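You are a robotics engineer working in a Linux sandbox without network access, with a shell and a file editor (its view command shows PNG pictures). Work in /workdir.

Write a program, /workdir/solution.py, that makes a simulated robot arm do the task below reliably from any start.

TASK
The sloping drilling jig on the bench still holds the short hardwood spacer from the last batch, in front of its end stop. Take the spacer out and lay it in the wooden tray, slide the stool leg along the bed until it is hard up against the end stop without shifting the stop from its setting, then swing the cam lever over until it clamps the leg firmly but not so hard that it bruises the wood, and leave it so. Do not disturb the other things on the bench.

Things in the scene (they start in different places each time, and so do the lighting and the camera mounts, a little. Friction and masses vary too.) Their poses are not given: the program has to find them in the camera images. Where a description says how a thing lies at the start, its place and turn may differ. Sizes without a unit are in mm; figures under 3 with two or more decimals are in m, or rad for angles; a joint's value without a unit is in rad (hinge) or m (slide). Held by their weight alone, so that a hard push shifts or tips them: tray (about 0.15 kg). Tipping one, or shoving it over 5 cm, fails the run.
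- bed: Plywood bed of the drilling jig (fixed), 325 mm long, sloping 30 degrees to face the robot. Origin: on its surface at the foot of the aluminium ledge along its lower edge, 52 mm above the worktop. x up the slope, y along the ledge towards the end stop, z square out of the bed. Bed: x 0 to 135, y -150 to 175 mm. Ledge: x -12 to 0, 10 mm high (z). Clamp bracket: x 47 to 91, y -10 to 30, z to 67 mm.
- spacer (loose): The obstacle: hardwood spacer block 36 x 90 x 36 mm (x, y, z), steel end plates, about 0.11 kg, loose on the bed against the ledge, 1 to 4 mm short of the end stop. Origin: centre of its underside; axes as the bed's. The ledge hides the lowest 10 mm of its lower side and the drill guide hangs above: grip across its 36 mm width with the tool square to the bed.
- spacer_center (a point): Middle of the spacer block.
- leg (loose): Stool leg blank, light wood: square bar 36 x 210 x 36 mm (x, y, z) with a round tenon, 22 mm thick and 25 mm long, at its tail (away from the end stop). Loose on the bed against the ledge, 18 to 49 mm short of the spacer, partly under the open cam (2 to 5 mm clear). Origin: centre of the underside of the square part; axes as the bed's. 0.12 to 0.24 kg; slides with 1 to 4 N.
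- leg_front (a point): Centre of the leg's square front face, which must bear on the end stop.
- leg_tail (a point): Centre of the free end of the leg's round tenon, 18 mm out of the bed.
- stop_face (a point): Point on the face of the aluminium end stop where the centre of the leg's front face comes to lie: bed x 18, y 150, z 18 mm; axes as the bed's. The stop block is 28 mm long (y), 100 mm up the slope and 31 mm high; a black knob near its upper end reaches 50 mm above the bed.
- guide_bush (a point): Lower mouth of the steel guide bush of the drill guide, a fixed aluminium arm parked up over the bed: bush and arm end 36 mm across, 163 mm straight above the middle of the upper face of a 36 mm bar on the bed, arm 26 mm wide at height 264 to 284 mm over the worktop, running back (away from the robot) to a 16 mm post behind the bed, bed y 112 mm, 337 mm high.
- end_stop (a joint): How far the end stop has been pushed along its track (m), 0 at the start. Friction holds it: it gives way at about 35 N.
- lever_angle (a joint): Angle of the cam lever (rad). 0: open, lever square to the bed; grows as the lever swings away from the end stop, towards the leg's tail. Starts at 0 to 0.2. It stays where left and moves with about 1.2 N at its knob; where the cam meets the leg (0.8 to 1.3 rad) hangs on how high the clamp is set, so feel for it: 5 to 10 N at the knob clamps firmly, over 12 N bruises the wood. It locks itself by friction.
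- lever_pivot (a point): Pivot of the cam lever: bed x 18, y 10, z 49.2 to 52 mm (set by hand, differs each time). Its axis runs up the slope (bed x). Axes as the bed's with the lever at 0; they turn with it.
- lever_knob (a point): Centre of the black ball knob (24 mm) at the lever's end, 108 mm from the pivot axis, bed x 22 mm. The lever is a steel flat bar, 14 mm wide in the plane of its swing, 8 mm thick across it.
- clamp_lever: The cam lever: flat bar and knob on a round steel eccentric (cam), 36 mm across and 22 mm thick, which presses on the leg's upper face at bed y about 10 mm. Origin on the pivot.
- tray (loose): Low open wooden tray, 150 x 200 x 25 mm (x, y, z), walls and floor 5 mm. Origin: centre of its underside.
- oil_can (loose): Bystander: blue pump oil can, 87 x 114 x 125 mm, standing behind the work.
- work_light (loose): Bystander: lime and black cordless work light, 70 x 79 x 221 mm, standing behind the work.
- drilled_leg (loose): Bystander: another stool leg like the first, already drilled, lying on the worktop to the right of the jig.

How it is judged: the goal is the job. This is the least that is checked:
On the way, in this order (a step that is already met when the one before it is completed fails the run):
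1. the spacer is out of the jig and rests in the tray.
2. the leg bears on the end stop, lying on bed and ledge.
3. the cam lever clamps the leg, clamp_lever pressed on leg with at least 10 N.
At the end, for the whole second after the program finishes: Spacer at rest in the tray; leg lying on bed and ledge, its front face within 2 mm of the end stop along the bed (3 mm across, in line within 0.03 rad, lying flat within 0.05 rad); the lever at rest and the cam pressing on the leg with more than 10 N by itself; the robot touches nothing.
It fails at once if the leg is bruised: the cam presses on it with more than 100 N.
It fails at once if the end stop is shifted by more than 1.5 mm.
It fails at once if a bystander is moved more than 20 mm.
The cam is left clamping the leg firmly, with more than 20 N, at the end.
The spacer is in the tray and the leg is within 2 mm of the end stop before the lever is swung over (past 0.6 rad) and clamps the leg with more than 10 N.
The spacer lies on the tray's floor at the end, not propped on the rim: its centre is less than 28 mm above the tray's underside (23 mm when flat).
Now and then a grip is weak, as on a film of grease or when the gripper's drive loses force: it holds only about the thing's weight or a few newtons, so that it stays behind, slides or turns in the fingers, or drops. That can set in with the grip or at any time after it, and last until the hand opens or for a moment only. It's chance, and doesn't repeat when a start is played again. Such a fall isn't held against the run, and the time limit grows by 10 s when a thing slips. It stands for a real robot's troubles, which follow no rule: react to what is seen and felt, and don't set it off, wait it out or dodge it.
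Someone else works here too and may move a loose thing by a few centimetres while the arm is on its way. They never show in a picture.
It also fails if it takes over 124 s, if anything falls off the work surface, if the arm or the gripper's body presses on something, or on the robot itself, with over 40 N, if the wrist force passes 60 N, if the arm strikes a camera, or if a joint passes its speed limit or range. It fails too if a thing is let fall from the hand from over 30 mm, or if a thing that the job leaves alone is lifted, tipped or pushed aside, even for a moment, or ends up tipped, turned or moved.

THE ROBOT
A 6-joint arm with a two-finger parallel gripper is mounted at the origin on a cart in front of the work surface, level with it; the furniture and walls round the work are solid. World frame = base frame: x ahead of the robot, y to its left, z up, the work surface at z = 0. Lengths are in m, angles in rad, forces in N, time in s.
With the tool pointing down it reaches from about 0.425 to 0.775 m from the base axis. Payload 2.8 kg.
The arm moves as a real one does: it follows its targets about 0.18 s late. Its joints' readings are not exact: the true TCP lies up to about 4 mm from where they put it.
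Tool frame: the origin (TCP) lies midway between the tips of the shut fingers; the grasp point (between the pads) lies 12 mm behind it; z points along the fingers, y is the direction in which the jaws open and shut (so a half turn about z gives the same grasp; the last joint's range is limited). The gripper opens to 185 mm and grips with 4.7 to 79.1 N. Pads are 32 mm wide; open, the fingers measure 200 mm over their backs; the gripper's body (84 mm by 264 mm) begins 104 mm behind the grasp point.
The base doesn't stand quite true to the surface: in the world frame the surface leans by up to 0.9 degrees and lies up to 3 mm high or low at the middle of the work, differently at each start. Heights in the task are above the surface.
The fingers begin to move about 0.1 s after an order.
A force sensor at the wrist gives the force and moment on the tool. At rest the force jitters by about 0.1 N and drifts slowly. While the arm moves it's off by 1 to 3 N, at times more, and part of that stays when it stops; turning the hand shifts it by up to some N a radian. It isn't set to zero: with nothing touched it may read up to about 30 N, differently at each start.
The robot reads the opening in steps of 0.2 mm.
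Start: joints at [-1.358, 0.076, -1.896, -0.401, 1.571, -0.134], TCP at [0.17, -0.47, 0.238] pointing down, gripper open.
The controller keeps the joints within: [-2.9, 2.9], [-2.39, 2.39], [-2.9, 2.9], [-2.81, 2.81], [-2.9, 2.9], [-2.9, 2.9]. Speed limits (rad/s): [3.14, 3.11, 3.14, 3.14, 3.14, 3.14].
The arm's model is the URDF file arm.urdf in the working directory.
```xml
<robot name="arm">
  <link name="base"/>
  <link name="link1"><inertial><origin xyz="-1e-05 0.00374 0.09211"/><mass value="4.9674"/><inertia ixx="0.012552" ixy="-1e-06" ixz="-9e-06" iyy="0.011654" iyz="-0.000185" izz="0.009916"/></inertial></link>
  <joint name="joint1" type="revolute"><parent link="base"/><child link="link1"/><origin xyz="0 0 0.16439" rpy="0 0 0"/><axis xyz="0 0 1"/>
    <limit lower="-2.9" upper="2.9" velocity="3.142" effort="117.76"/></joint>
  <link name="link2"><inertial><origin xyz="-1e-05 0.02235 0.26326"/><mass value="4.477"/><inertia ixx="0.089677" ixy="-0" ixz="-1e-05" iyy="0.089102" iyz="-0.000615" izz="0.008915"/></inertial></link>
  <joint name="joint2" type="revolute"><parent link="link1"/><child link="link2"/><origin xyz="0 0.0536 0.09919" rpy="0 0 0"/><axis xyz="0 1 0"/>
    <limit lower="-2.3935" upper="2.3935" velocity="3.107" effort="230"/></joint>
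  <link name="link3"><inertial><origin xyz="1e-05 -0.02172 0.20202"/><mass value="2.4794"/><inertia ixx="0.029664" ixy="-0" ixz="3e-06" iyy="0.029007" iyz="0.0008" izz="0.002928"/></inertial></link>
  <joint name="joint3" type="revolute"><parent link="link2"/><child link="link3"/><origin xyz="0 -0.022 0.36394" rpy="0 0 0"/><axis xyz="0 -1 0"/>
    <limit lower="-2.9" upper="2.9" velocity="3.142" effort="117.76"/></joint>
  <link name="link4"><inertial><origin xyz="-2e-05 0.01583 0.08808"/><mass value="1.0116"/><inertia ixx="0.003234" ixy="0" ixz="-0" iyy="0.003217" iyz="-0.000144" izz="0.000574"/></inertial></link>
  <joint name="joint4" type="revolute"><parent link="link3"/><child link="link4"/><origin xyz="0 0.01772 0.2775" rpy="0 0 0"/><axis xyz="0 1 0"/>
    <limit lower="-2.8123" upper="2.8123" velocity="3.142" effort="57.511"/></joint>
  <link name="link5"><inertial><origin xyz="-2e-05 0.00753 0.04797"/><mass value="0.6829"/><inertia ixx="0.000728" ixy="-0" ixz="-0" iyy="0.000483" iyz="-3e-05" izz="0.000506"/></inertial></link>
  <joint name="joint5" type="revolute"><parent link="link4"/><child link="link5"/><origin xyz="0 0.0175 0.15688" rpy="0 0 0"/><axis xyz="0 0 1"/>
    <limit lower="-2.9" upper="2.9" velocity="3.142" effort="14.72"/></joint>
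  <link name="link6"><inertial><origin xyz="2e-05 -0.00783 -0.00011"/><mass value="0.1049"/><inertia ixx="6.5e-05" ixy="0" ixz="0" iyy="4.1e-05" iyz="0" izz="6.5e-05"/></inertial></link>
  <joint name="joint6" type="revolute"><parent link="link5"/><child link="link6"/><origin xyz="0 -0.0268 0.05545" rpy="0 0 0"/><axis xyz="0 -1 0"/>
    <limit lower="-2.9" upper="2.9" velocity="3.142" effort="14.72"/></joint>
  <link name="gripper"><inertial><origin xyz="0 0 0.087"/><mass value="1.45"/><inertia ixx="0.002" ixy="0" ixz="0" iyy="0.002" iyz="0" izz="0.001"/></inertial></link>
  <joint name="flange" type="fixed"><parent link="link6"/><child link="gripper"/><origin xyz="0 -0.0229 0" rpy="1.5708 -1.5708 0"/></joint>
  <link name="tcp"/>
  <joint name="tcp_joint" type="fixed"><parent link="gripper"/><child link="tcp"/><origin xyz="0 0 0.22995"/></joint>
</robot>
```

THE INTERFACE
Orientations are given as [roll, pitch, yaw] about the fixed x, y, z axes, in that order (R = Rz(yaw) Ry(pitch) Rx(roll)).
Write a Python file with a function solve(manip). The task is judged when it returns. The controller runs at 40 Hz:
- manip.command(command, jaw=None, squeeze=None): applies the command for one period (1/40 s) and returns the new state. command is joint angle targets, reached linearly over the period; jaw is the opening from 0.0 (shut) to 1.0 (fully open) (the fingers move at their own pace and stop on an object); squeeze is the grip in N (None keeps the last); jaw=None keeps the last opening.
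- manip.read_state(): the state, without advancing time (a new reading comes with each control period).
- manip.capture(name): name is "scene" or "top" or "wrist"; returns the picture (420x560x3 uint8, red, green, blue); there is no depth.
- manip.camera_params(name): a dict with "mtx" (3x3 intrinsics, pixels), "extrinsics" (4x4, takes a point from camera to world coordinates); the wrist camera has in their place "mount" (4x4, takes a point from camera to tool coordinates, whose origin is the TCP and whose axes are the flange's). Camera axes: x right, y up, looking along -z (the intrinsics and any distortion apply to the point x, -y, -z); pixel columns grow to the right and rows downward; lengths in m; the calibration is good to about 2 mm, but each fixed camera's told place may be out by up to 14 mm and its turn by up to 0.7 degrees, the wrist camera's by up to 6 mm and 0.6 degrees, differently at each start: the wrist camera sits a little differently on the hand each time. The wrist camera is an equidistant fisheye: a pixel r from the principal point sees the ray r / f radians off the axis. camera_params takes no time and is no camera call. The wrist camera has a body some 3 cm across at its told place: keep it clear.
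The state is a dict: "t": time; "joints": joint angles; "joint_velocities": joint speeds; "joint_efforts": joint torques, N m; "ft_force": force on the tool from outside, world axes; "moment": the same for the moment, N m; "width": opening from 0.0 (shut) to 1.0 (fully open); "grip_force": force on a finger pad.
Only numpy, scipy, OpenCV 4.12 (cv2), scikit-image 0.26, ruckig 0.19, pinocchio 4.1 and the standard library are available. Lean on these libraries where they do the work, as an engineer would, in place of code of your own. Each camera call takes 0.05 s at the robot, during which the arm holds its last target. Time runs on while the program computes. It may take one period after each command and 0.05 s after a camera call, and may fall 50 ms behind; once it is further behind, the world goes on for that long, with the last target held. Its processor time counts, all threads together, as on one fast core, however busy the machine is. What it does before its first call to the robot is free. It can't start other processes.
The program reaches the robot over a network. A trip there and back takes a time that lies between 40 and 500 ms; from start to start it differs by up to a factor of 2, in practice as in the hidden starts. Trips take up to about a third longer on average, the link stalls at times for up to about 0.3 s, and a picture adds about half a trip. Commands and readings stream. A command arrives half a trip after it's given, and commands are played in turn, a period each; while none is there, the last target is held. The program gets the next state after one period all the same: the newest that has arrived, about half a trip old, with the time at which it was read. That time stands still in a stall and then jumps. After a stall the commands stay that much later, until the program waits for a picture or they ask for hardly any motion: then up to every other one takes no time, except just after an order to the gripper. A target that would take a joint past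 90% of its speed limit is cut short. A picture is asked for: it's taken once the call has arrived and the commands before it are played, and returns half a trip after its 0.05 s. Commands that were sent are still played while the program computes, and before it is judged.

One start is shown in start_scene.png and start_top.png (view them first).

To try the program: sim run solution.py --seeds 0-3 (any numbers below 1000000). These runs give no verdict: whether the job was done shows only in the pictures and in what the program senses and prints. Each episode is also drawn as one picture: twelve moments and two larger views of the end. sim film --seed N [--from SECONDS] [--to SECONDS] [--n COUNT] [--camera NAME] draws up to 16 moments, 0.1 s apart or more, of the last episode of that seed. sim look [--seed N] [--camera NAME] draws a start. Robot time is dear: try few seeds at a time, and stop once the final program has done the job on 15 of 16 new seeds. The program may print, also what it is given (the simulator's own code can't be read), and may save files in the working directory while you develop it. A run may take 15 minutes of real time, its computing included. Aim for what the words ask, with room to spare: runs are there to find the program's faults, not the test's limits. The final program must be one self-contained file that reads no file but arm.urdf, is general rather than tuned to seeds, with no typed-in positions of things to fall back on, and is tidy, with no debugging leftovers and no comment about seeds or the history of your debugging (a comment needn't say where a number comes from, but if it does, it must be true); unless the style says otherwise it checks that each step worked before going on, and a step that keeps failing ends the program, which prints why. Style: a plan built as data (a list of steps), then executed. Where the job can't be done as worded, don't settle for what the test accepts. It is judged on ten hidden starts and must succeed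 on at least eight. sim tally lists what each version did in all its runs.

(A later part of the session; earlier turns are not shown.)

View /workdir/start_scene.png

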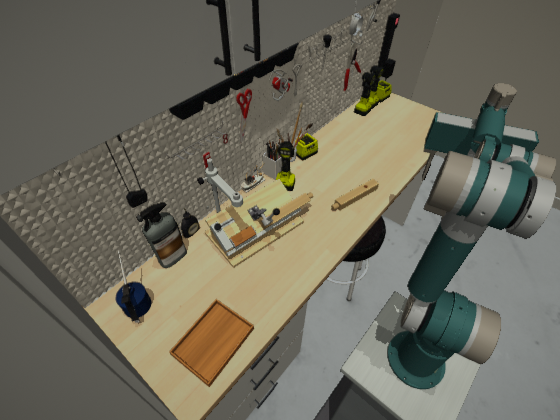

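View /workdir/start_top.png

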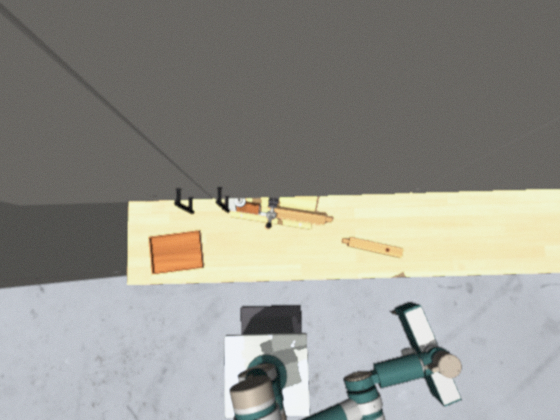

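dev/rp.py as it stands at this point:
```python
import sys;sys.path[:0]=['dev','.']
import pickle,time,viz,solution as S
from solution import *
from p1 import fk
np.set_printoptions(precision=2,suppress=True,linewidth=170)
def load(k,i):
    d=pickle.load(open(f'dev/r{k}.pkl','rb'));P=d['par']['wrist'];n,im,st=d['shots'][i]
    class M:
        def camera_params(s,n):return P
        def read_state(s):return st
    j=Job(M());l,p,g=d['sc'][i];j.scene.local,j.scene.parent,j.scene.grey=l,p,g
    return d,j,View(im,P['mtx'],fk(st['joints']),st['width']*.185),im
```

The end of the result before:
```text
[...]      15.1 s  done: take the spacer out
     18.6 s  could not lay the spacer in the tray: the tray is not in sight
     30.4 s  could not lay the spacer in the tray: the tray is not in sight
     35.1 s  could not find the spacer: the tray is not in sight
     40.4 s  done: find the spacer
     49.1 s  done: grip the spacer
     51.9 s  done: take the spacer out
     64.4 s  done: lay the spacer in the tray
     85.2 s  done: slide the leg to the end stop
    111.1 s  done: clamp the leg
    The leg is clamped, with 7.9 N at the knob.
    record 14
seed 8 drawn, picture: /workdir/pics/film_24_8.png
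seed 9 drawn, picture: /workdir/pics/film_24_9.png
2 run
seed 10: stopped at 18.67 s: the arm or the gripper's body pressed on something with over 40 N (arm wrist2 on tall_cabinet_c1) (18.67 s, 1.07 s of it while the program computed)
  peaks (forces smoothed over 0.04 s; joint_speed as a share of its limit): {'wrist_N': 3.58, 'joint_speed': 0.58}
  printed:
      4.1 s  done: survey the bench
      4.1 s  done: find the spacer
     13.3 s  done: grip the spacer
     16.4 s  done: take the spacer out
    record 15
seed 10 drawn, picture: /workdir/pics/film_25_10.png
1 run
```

```bash
cd /workdir; cat dev/r15.txt | cut -c1-220; echo; grep tray= dev/r14.txt; python - <<'E'
import sys;sys.path[:0]=['dev']
from rp import *
d,j,v,im=load(15,-1);sc=j.scene;print(sc.pose('wall')[:3,3],sc.pose('tray'),sc.pose('oil can')[:3,3])
for c,s in d['log'][-70::8]:T=fk(s['joints']);print(round(s['t'],2),c,T[:3,3]*1e3,T[:3,2],apply(T,BODY_SKIN)[:,1].max().round(3))
O=[]
for k,i in ((15,1),(14,1),(14,4),(14,6),(14,7),(14,8)):
    d,_,v,im=load(k,i);O.append(viz.overlay(S,load(k,i+1)[1].scene,v,im,('tray',),z=1.2,reach=8))
cv2.imwrite('dev/a.png',np.vstack([np.hstack(O[i:i+3]) for i in (0,3)]))
d,j,v,im=load(11,-1);f0=d['log'][0][1]['ft_force']
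for c,s in d['log'][::4]:
    if np.linalg.norm(s['ft_force']-f0)>12:print(round(s['t'],2),s['ft_force']-f0,fk(s['joints'])[:3,3]*1e3,round(s['width']*185,1))
E
sed -n 8,28p dev/r11.txt | cut -c1-150
```

View /workdir/dev/a.png

View /workdir/pics/film_25_10.png

```text
4.1 fit 2 left=0.87 right=0.67 | camera[  83.5   22.  -211.3] d[ 3.   3.8 -1.2] r0.004
4.1 fit 1 bed=0.87 spacer=0.81 lever=0.85 | stand[ 525.7 -110.6   -2.2] d[ 0.6  0.5 -2.2] r0.009 spacer[ 18.  101.6  18. ] d[ 0.  -0.9  0. ] r0.000 lever[22.  10.  50.4] d[ 0.   0.  -0.2] r0.021 a=0.201
4.1 fit 1 tray=0.92 | tray[-130.5  412.9    0.6] d[-1.6 -1.5  0.6] r0.004
4.1 fit 1 tray=0.55 | tray[-147.9  382.2   -0. ] d[-0.4 -2.6 -0. ] r0.004
4.1 fit 1 leg=0.83 | leg[18.  23.9 18. ] d[-0.  -1.7  0. ] r0.001
4.1 fit 1 spacer=0.97 | spacer[ 18.2 101.5  18. ] d[ 1.1 -0.1  0. ] r0.009
9.4 fit 2 bed=0.90 spacer=0.89 lever=0.79 left=0.82 right=0.93 | stand[ 526.1 -112.    -1.5] d[ 0.4 -1.4  0.7] r0.001 spacer[ 18.2 101.7  18. ] d[0.  0.1 0. ] r0.003 camera[  83.5   21.3 -212. ] d[ 0.1 -0.7 -0.7] r0.005 
9.4 fit 1 bed=0.90 spacer=0.82 | stand[ 526.  -112.4   -1.2] d[-0.1 -0.4  0.3] r0.000 spacer[ 18.1 102.2  18. ] d[-0.1  0.6  0. ] r0.003
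9.4 fit 1 spacer=0.92 | spacer[ 18.2 102.2  18. ] d[0. 0. 0.] r0.000
15.6 fit 1 spacer=0.89 | spacer[-8.1 -0.   2.1] d[-0.1 -0.   0.6] r0.014

3.8 fit 1 tray=0.37 | tray[ -0.7 350.1  -1.2] d[-1.7  0.8 -1.2] r0.007
3.8 fit 1 tray=0.60 | tray[-25.5 331.6   0.5] d[-0.4  0.2  0.5] r0.005
18.6 fit 1 tray=0.46 | tray[-46.9 336.1   0.5] d[-1.8 -0.1 -0. ] r0.005
20.6 fit 1 tray=0.68 | tray[-46.  315.3   0.5] d[ 0.8  2.9 -0. ] r0.063
22.8 fit 1 tray=0.72 | tray[-45.7 315.1   0.5] d[-1.2  1.8 -0. ] r0.018
30.4 fit 1 tray=0.15 | tray[-14.6 348.8   0.5] d[ 6.6  8.8 -0. ] r0.053
35.1 fit 1 tray=0.07 | tray[-28.7 343.2   0.6] d[0.9 1.2 0.1] r0.031
40.4 fit 1 tray=0.90 | tray[-20.9 340.7  -1.7] d[ 0.7  0.3 -2.3] r0.000
54.6 fit 1 tray=0.87 | tray[-22.4 340.8  -1.8] d[-3.9  2.5 -0. ] r0.001
64.4 fit 1 tray=0.90 | tray[-20.7 340.7  -2.4] d[-0.2  0.2 -0.6] r0.000
[0.   0.68 0.  ] [[ 0.99 -0.12  0.01  0.46]
 [ 0.12  0.99 -0.    0.31]
 [-0.01  0.    1.    0.  ]
 [ 0.    0.    0.    1.  ]] [0.72 0.33 0.  ]
16.77 [ 0.29  0.54 -2.25 -1.33  0.73  2.15] [531.75   4.91 141.48] [ 0.28 -0.69 -0.67] 0.298
16.95 [ 0.33  0.51 -2.21 -1.17  0.75  2.21] [529.82  10.33 147.14] [ 0.28 -0.69 -0.67] 0.304
17.13 [ 0.41  0.47 -2.09 -0.87  0.8   2.32] [530.42  11.55 147.78] [ 0.28 -0.69 -0.67] 0.305
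17.37 [ 0.49  0.49 -1.92 -0.58  0.87  2.41] [528.94  16.65 146.36] [ 0.27 -0.69 -0.67] 0.311
17.57 [ 0.57  0.55 -1.73 -0.33  0.95  2.47] [522.57  42.78 138.88] [ 0.24 -0.69 -0.68] 0.335
17.71 [ 0.63  0.64 -1.53 -0.13  1.04  2.51] [515.37  75.93 130.64] [ 0.2  -0.68 -0.7 ] 0.366
17.95 [ 0.67  0.73 -1.35  0.02  1.11  2.52] [500.45 143.17 117.4 ] [ 0.13 -0.66 -0.74] 0.427
18.16 [ 0.69  0.76 -1.28  0.07  1.13  2.52] [485.33 201.72 102.46] [ 0.05 -0.65 -0.76] 0.482
18.36 [ 0.69  0.77 -1.28  0.07  1.13  2.52] [471.64 256.06  88.73] [-0.02 -0.64 -0.77] 0.532
15.82 [-15.7    1.54  11.76] [624.89  48.22 118.66] 32.2
50.73 [-3.42 -0.9  12.21] [560.64 331.87  26.22] 36.0
50.83 [-3.94 -1.2  13.32] [560.84 331.94  26.24] 36.0
50.92 [-4.18 -1.26 13.67] [560.93 331.98  26.26] 36.0
51.02 [-4.58 -1.14 14.04] [560.92 332.    26.23] 36.0
51.14 [-4.54 -1.18 14.09] [560.93 331.99  26.23] 36.0
51.24 [-4.43 -1.2  14.  ] [560.94 331.98  26.24] 36.0
51.34 [-4.45 -1.18 13.89] [560.93 331.98  26.21] 36.0
51.45 [-4.51 -1.08 13.85] [560.93 332.01  26.23] 36.0
51.55 [-4.67 -1.2  14.12] [560.92 331.98  26.22] 36.0
51.59 [-4.61 -1.25 13.11] [560.93 331.99  26.23] 36.0
10.0 fit 1 bed=0.83 spacer=0.87 | stand[610.1 -47.9  -1.5] d[-0.  -0.8 -0. ] r0.001 spacer[ 18.3 104.5  18. ] d[0.1 0.8 0. ] r0.001
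10.0 fit 1 spacer=0.90 | spacer[ 18.3 104.5  18. ] d[ 0. -0.  0.] r0.000
28.3 fit 1 tray=0.90 | tray[-100.1  409.7    0.7] d[-0.6 -0.4  0.4] r0.003
28.3 fit 2 spacer=0.00 | spacer[47.7 20.3 18. ] d[-1.2  0.   0. ] r0.016
28.3 fit 2 spacer=0.09 | spacer[50.   5.3 33.5] d[ 2.3 -0.1  0.1] r0.067
28.3 fit 2 spacer=0.34 | spacer[-33.1  16.3  23. ] d[ 1.6 -0.1  0. ] r0.093
28.3 fit 2 spacer=0.25 | spacer[-33.2  20.8  21.3] d[1.6 1.4 0.2] r0.069
28.3 fit 2 spacer=0.73 | spacer[-108.1  110.6   18. ] d[ 0.3 -1.2  0. ] r0.003
28.3 fit 2 spacer=0.72 | spacer[-107.9  111.3   19.8] d[ 0.6  0.1 -1.6] r0.030
33.8 fit 3 spacer=0.73 | spacer[-109.   112.1   18. ] d[-0.9  1.5  0. ] r0.014
33.8 fit 1 spacer=0.85 | spacer[-109.1  112.2   18. ] d[-0.1  0.1  0. ] r0.000
40.0 fit 1 spacer=0.72 | spacer[-3.1 -0.   0.4] d[-0. -0. -0.] r0.006
44.6 fit 1 tray=0.92 | tray[-100.6  410.2    2. ] d[-3.  -3.5  1.3] r0.005
44.6 fit 1 spacer=0.77 | spacer[-3.  -0.   0.2] d[ 0.2  0.  -0.3] r0.001
56.1 fit 1 tray=0.90 | tray[-100.3  409.7    1.1] d[-0.6  0.2 -0.9] r0.007
56.1 fit 1 spacer=0.71 | spacer[  1.4 -38.8  23. ] d[-0.5  0.1  0. ] r0.002
59.6 fit 1 leg=0.80 | leg[17.4 34.  18. ] d[-0.6 -2.1  0. ] r0.001
59.6 fit 1 bed=0.84 lever=0.91 leg=0.79 | stand[609.3 -46.3  -1.5] d[-0.7  1.6  0. ] r0.002 lever[22.  10.  50.6] d[ 0.  0. -0.] r0.050 leg[17.5 32.7 
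63.2 fit 1 leg=0.87 | leg[18.5 33.  18. ] d[ 0.5 -0.3  0. ] r0.002
79.0 fit 1 leg=0.74 | leg[ 17.6 149.7  18. ] d[-0.4 -0.6  0. ] r0.001
79.0 fit 1 bed=0.83 lever=0.91 leg=0.80 | stand[609.7 -46.3  -1.6] d[ 0.3 -0.  -0.1] r0.002 lever[22.  10.  50.8] d[ 0.  -0.   0.2] r0.034 leg[ 17.4 1
```

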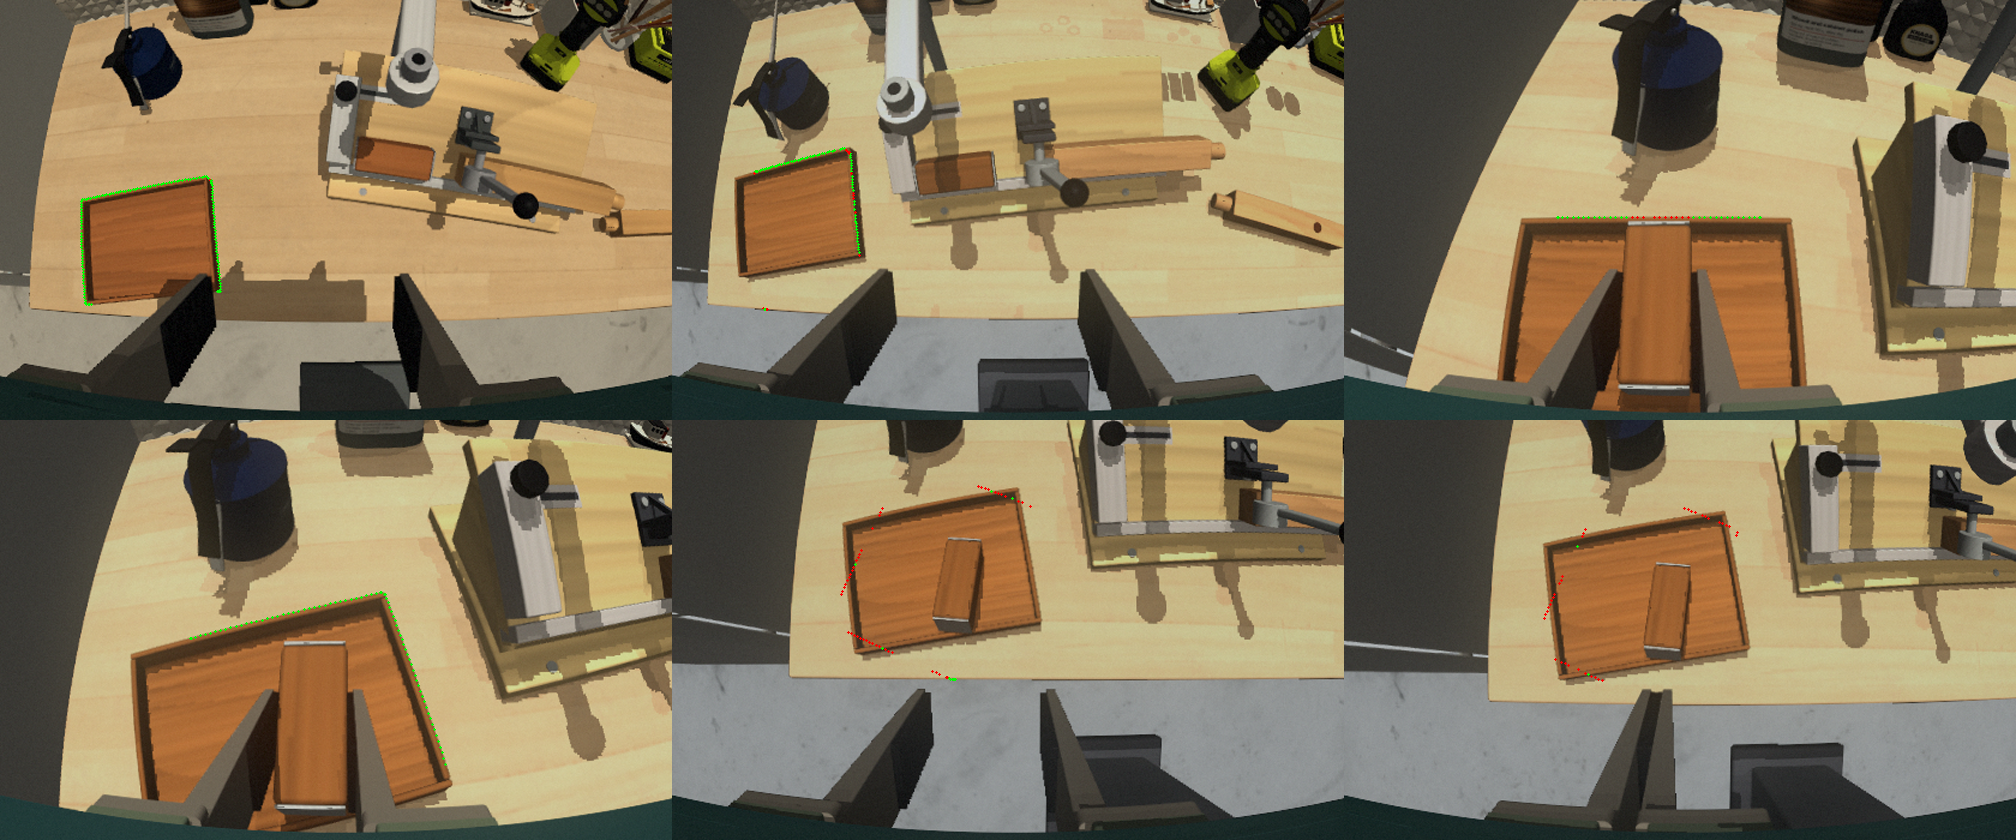

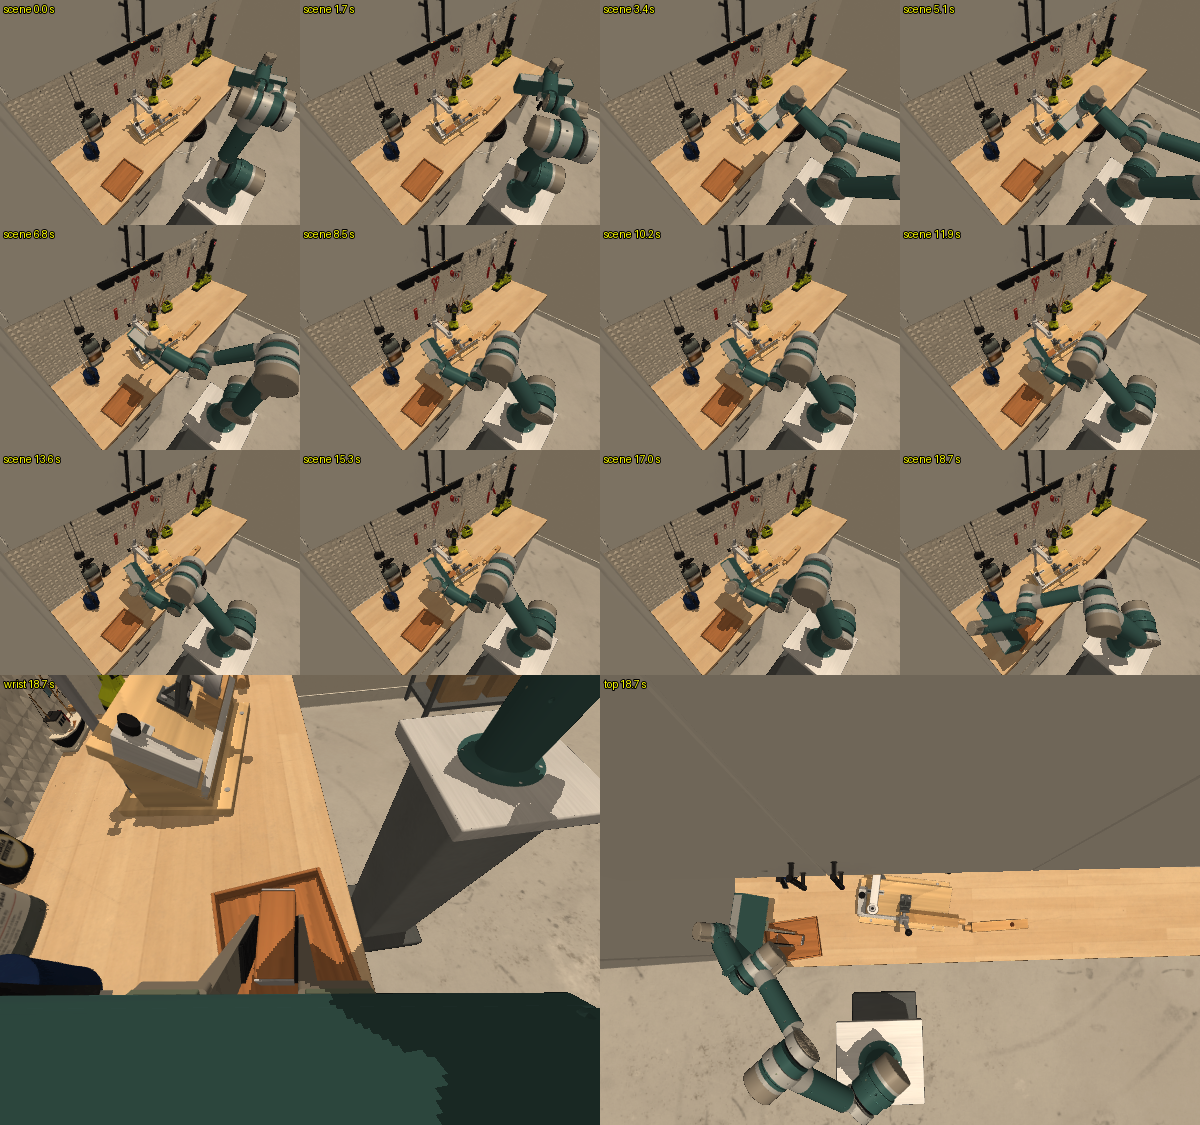

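```bash
cd /workdir; export OMP_NUM_THREADS=1; python - <<'E'
import sys;sys.path[:0]=['dev']
from rp import *
d,_,v,im=load(14,1);sc=load(14,2)[1].scene;sc.put('tray','stand',np.eye(4));O=[]
s0=sc.search;f0=sc.fit
def se(*a):r=s0(*a);print('search',round(r),sc.local['tray'][:2,3]*1e3,np.arctan2(sc.local['tray'][1,0],sc.local['tray'][0,0]));return r
def ff(*a):r=f0(*a);print(r,sc.local['tray'][:2,3]*1e3);O.append(viz.overlay(S,sc,v,im,('tray',),z=5,reach=2)[500:1400,:1000]);return r
sc.search=se;sc.fit=ff;sc.find_tray(v,(.25,.5,0,0,0,1.6))
print(sc.grey,v.warmth[185,45:65],v.warmth[215:235,100])
cv2.imwrite('dev/a.png',np.hstack(O))
E
for s in $(seq 100 135); do sim look --seed $s --camera top; done | awk '{print $2}' > dev/l.txt; python - <<'E'
import cv2,numpy as np
I=[cv2.imread(f.strip())[165:290,100:430] for f in open('/workdir/dev/l.txt')]
cv2.imwrite('/workdir/dev/b.png',cv2.resize(np.vstack([np.hstack(I[i:i+4]) for i in range(0,36,4)]),None,fx=1.4,fy=1.4))
E
```

View /workdir/dev/a.png

View /workdir/dev/b.png

```text
search 8503 [-10.45 356.75] 0.055795194539675214
search 7437 [  0.96 349.24] 0.04675760730477367
{'tray': np.float64(0.46524064171123)} [ -1.11 358.06]
search 4959 [-24.99 331.42] 1.620436740748051
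{'tray': np.float64(0.601063829787234)} [-25.45 331.59]
-0.062357068 [0.42 0.41 0.41 0.4  0.43 0.42 0.42 0.53 1.04 0.86 0.66 0.64 0.76 0.68 0.63 0.98 1.01 1.06 1.04 1.04] [1.01 1.1  1.03 0.98 0.94 1.01 1.   0.85 0.68 0.56 0.48 0.46 0.47 0.49 0.36 0.38 0.37 0.4  0.38 0.35]
```

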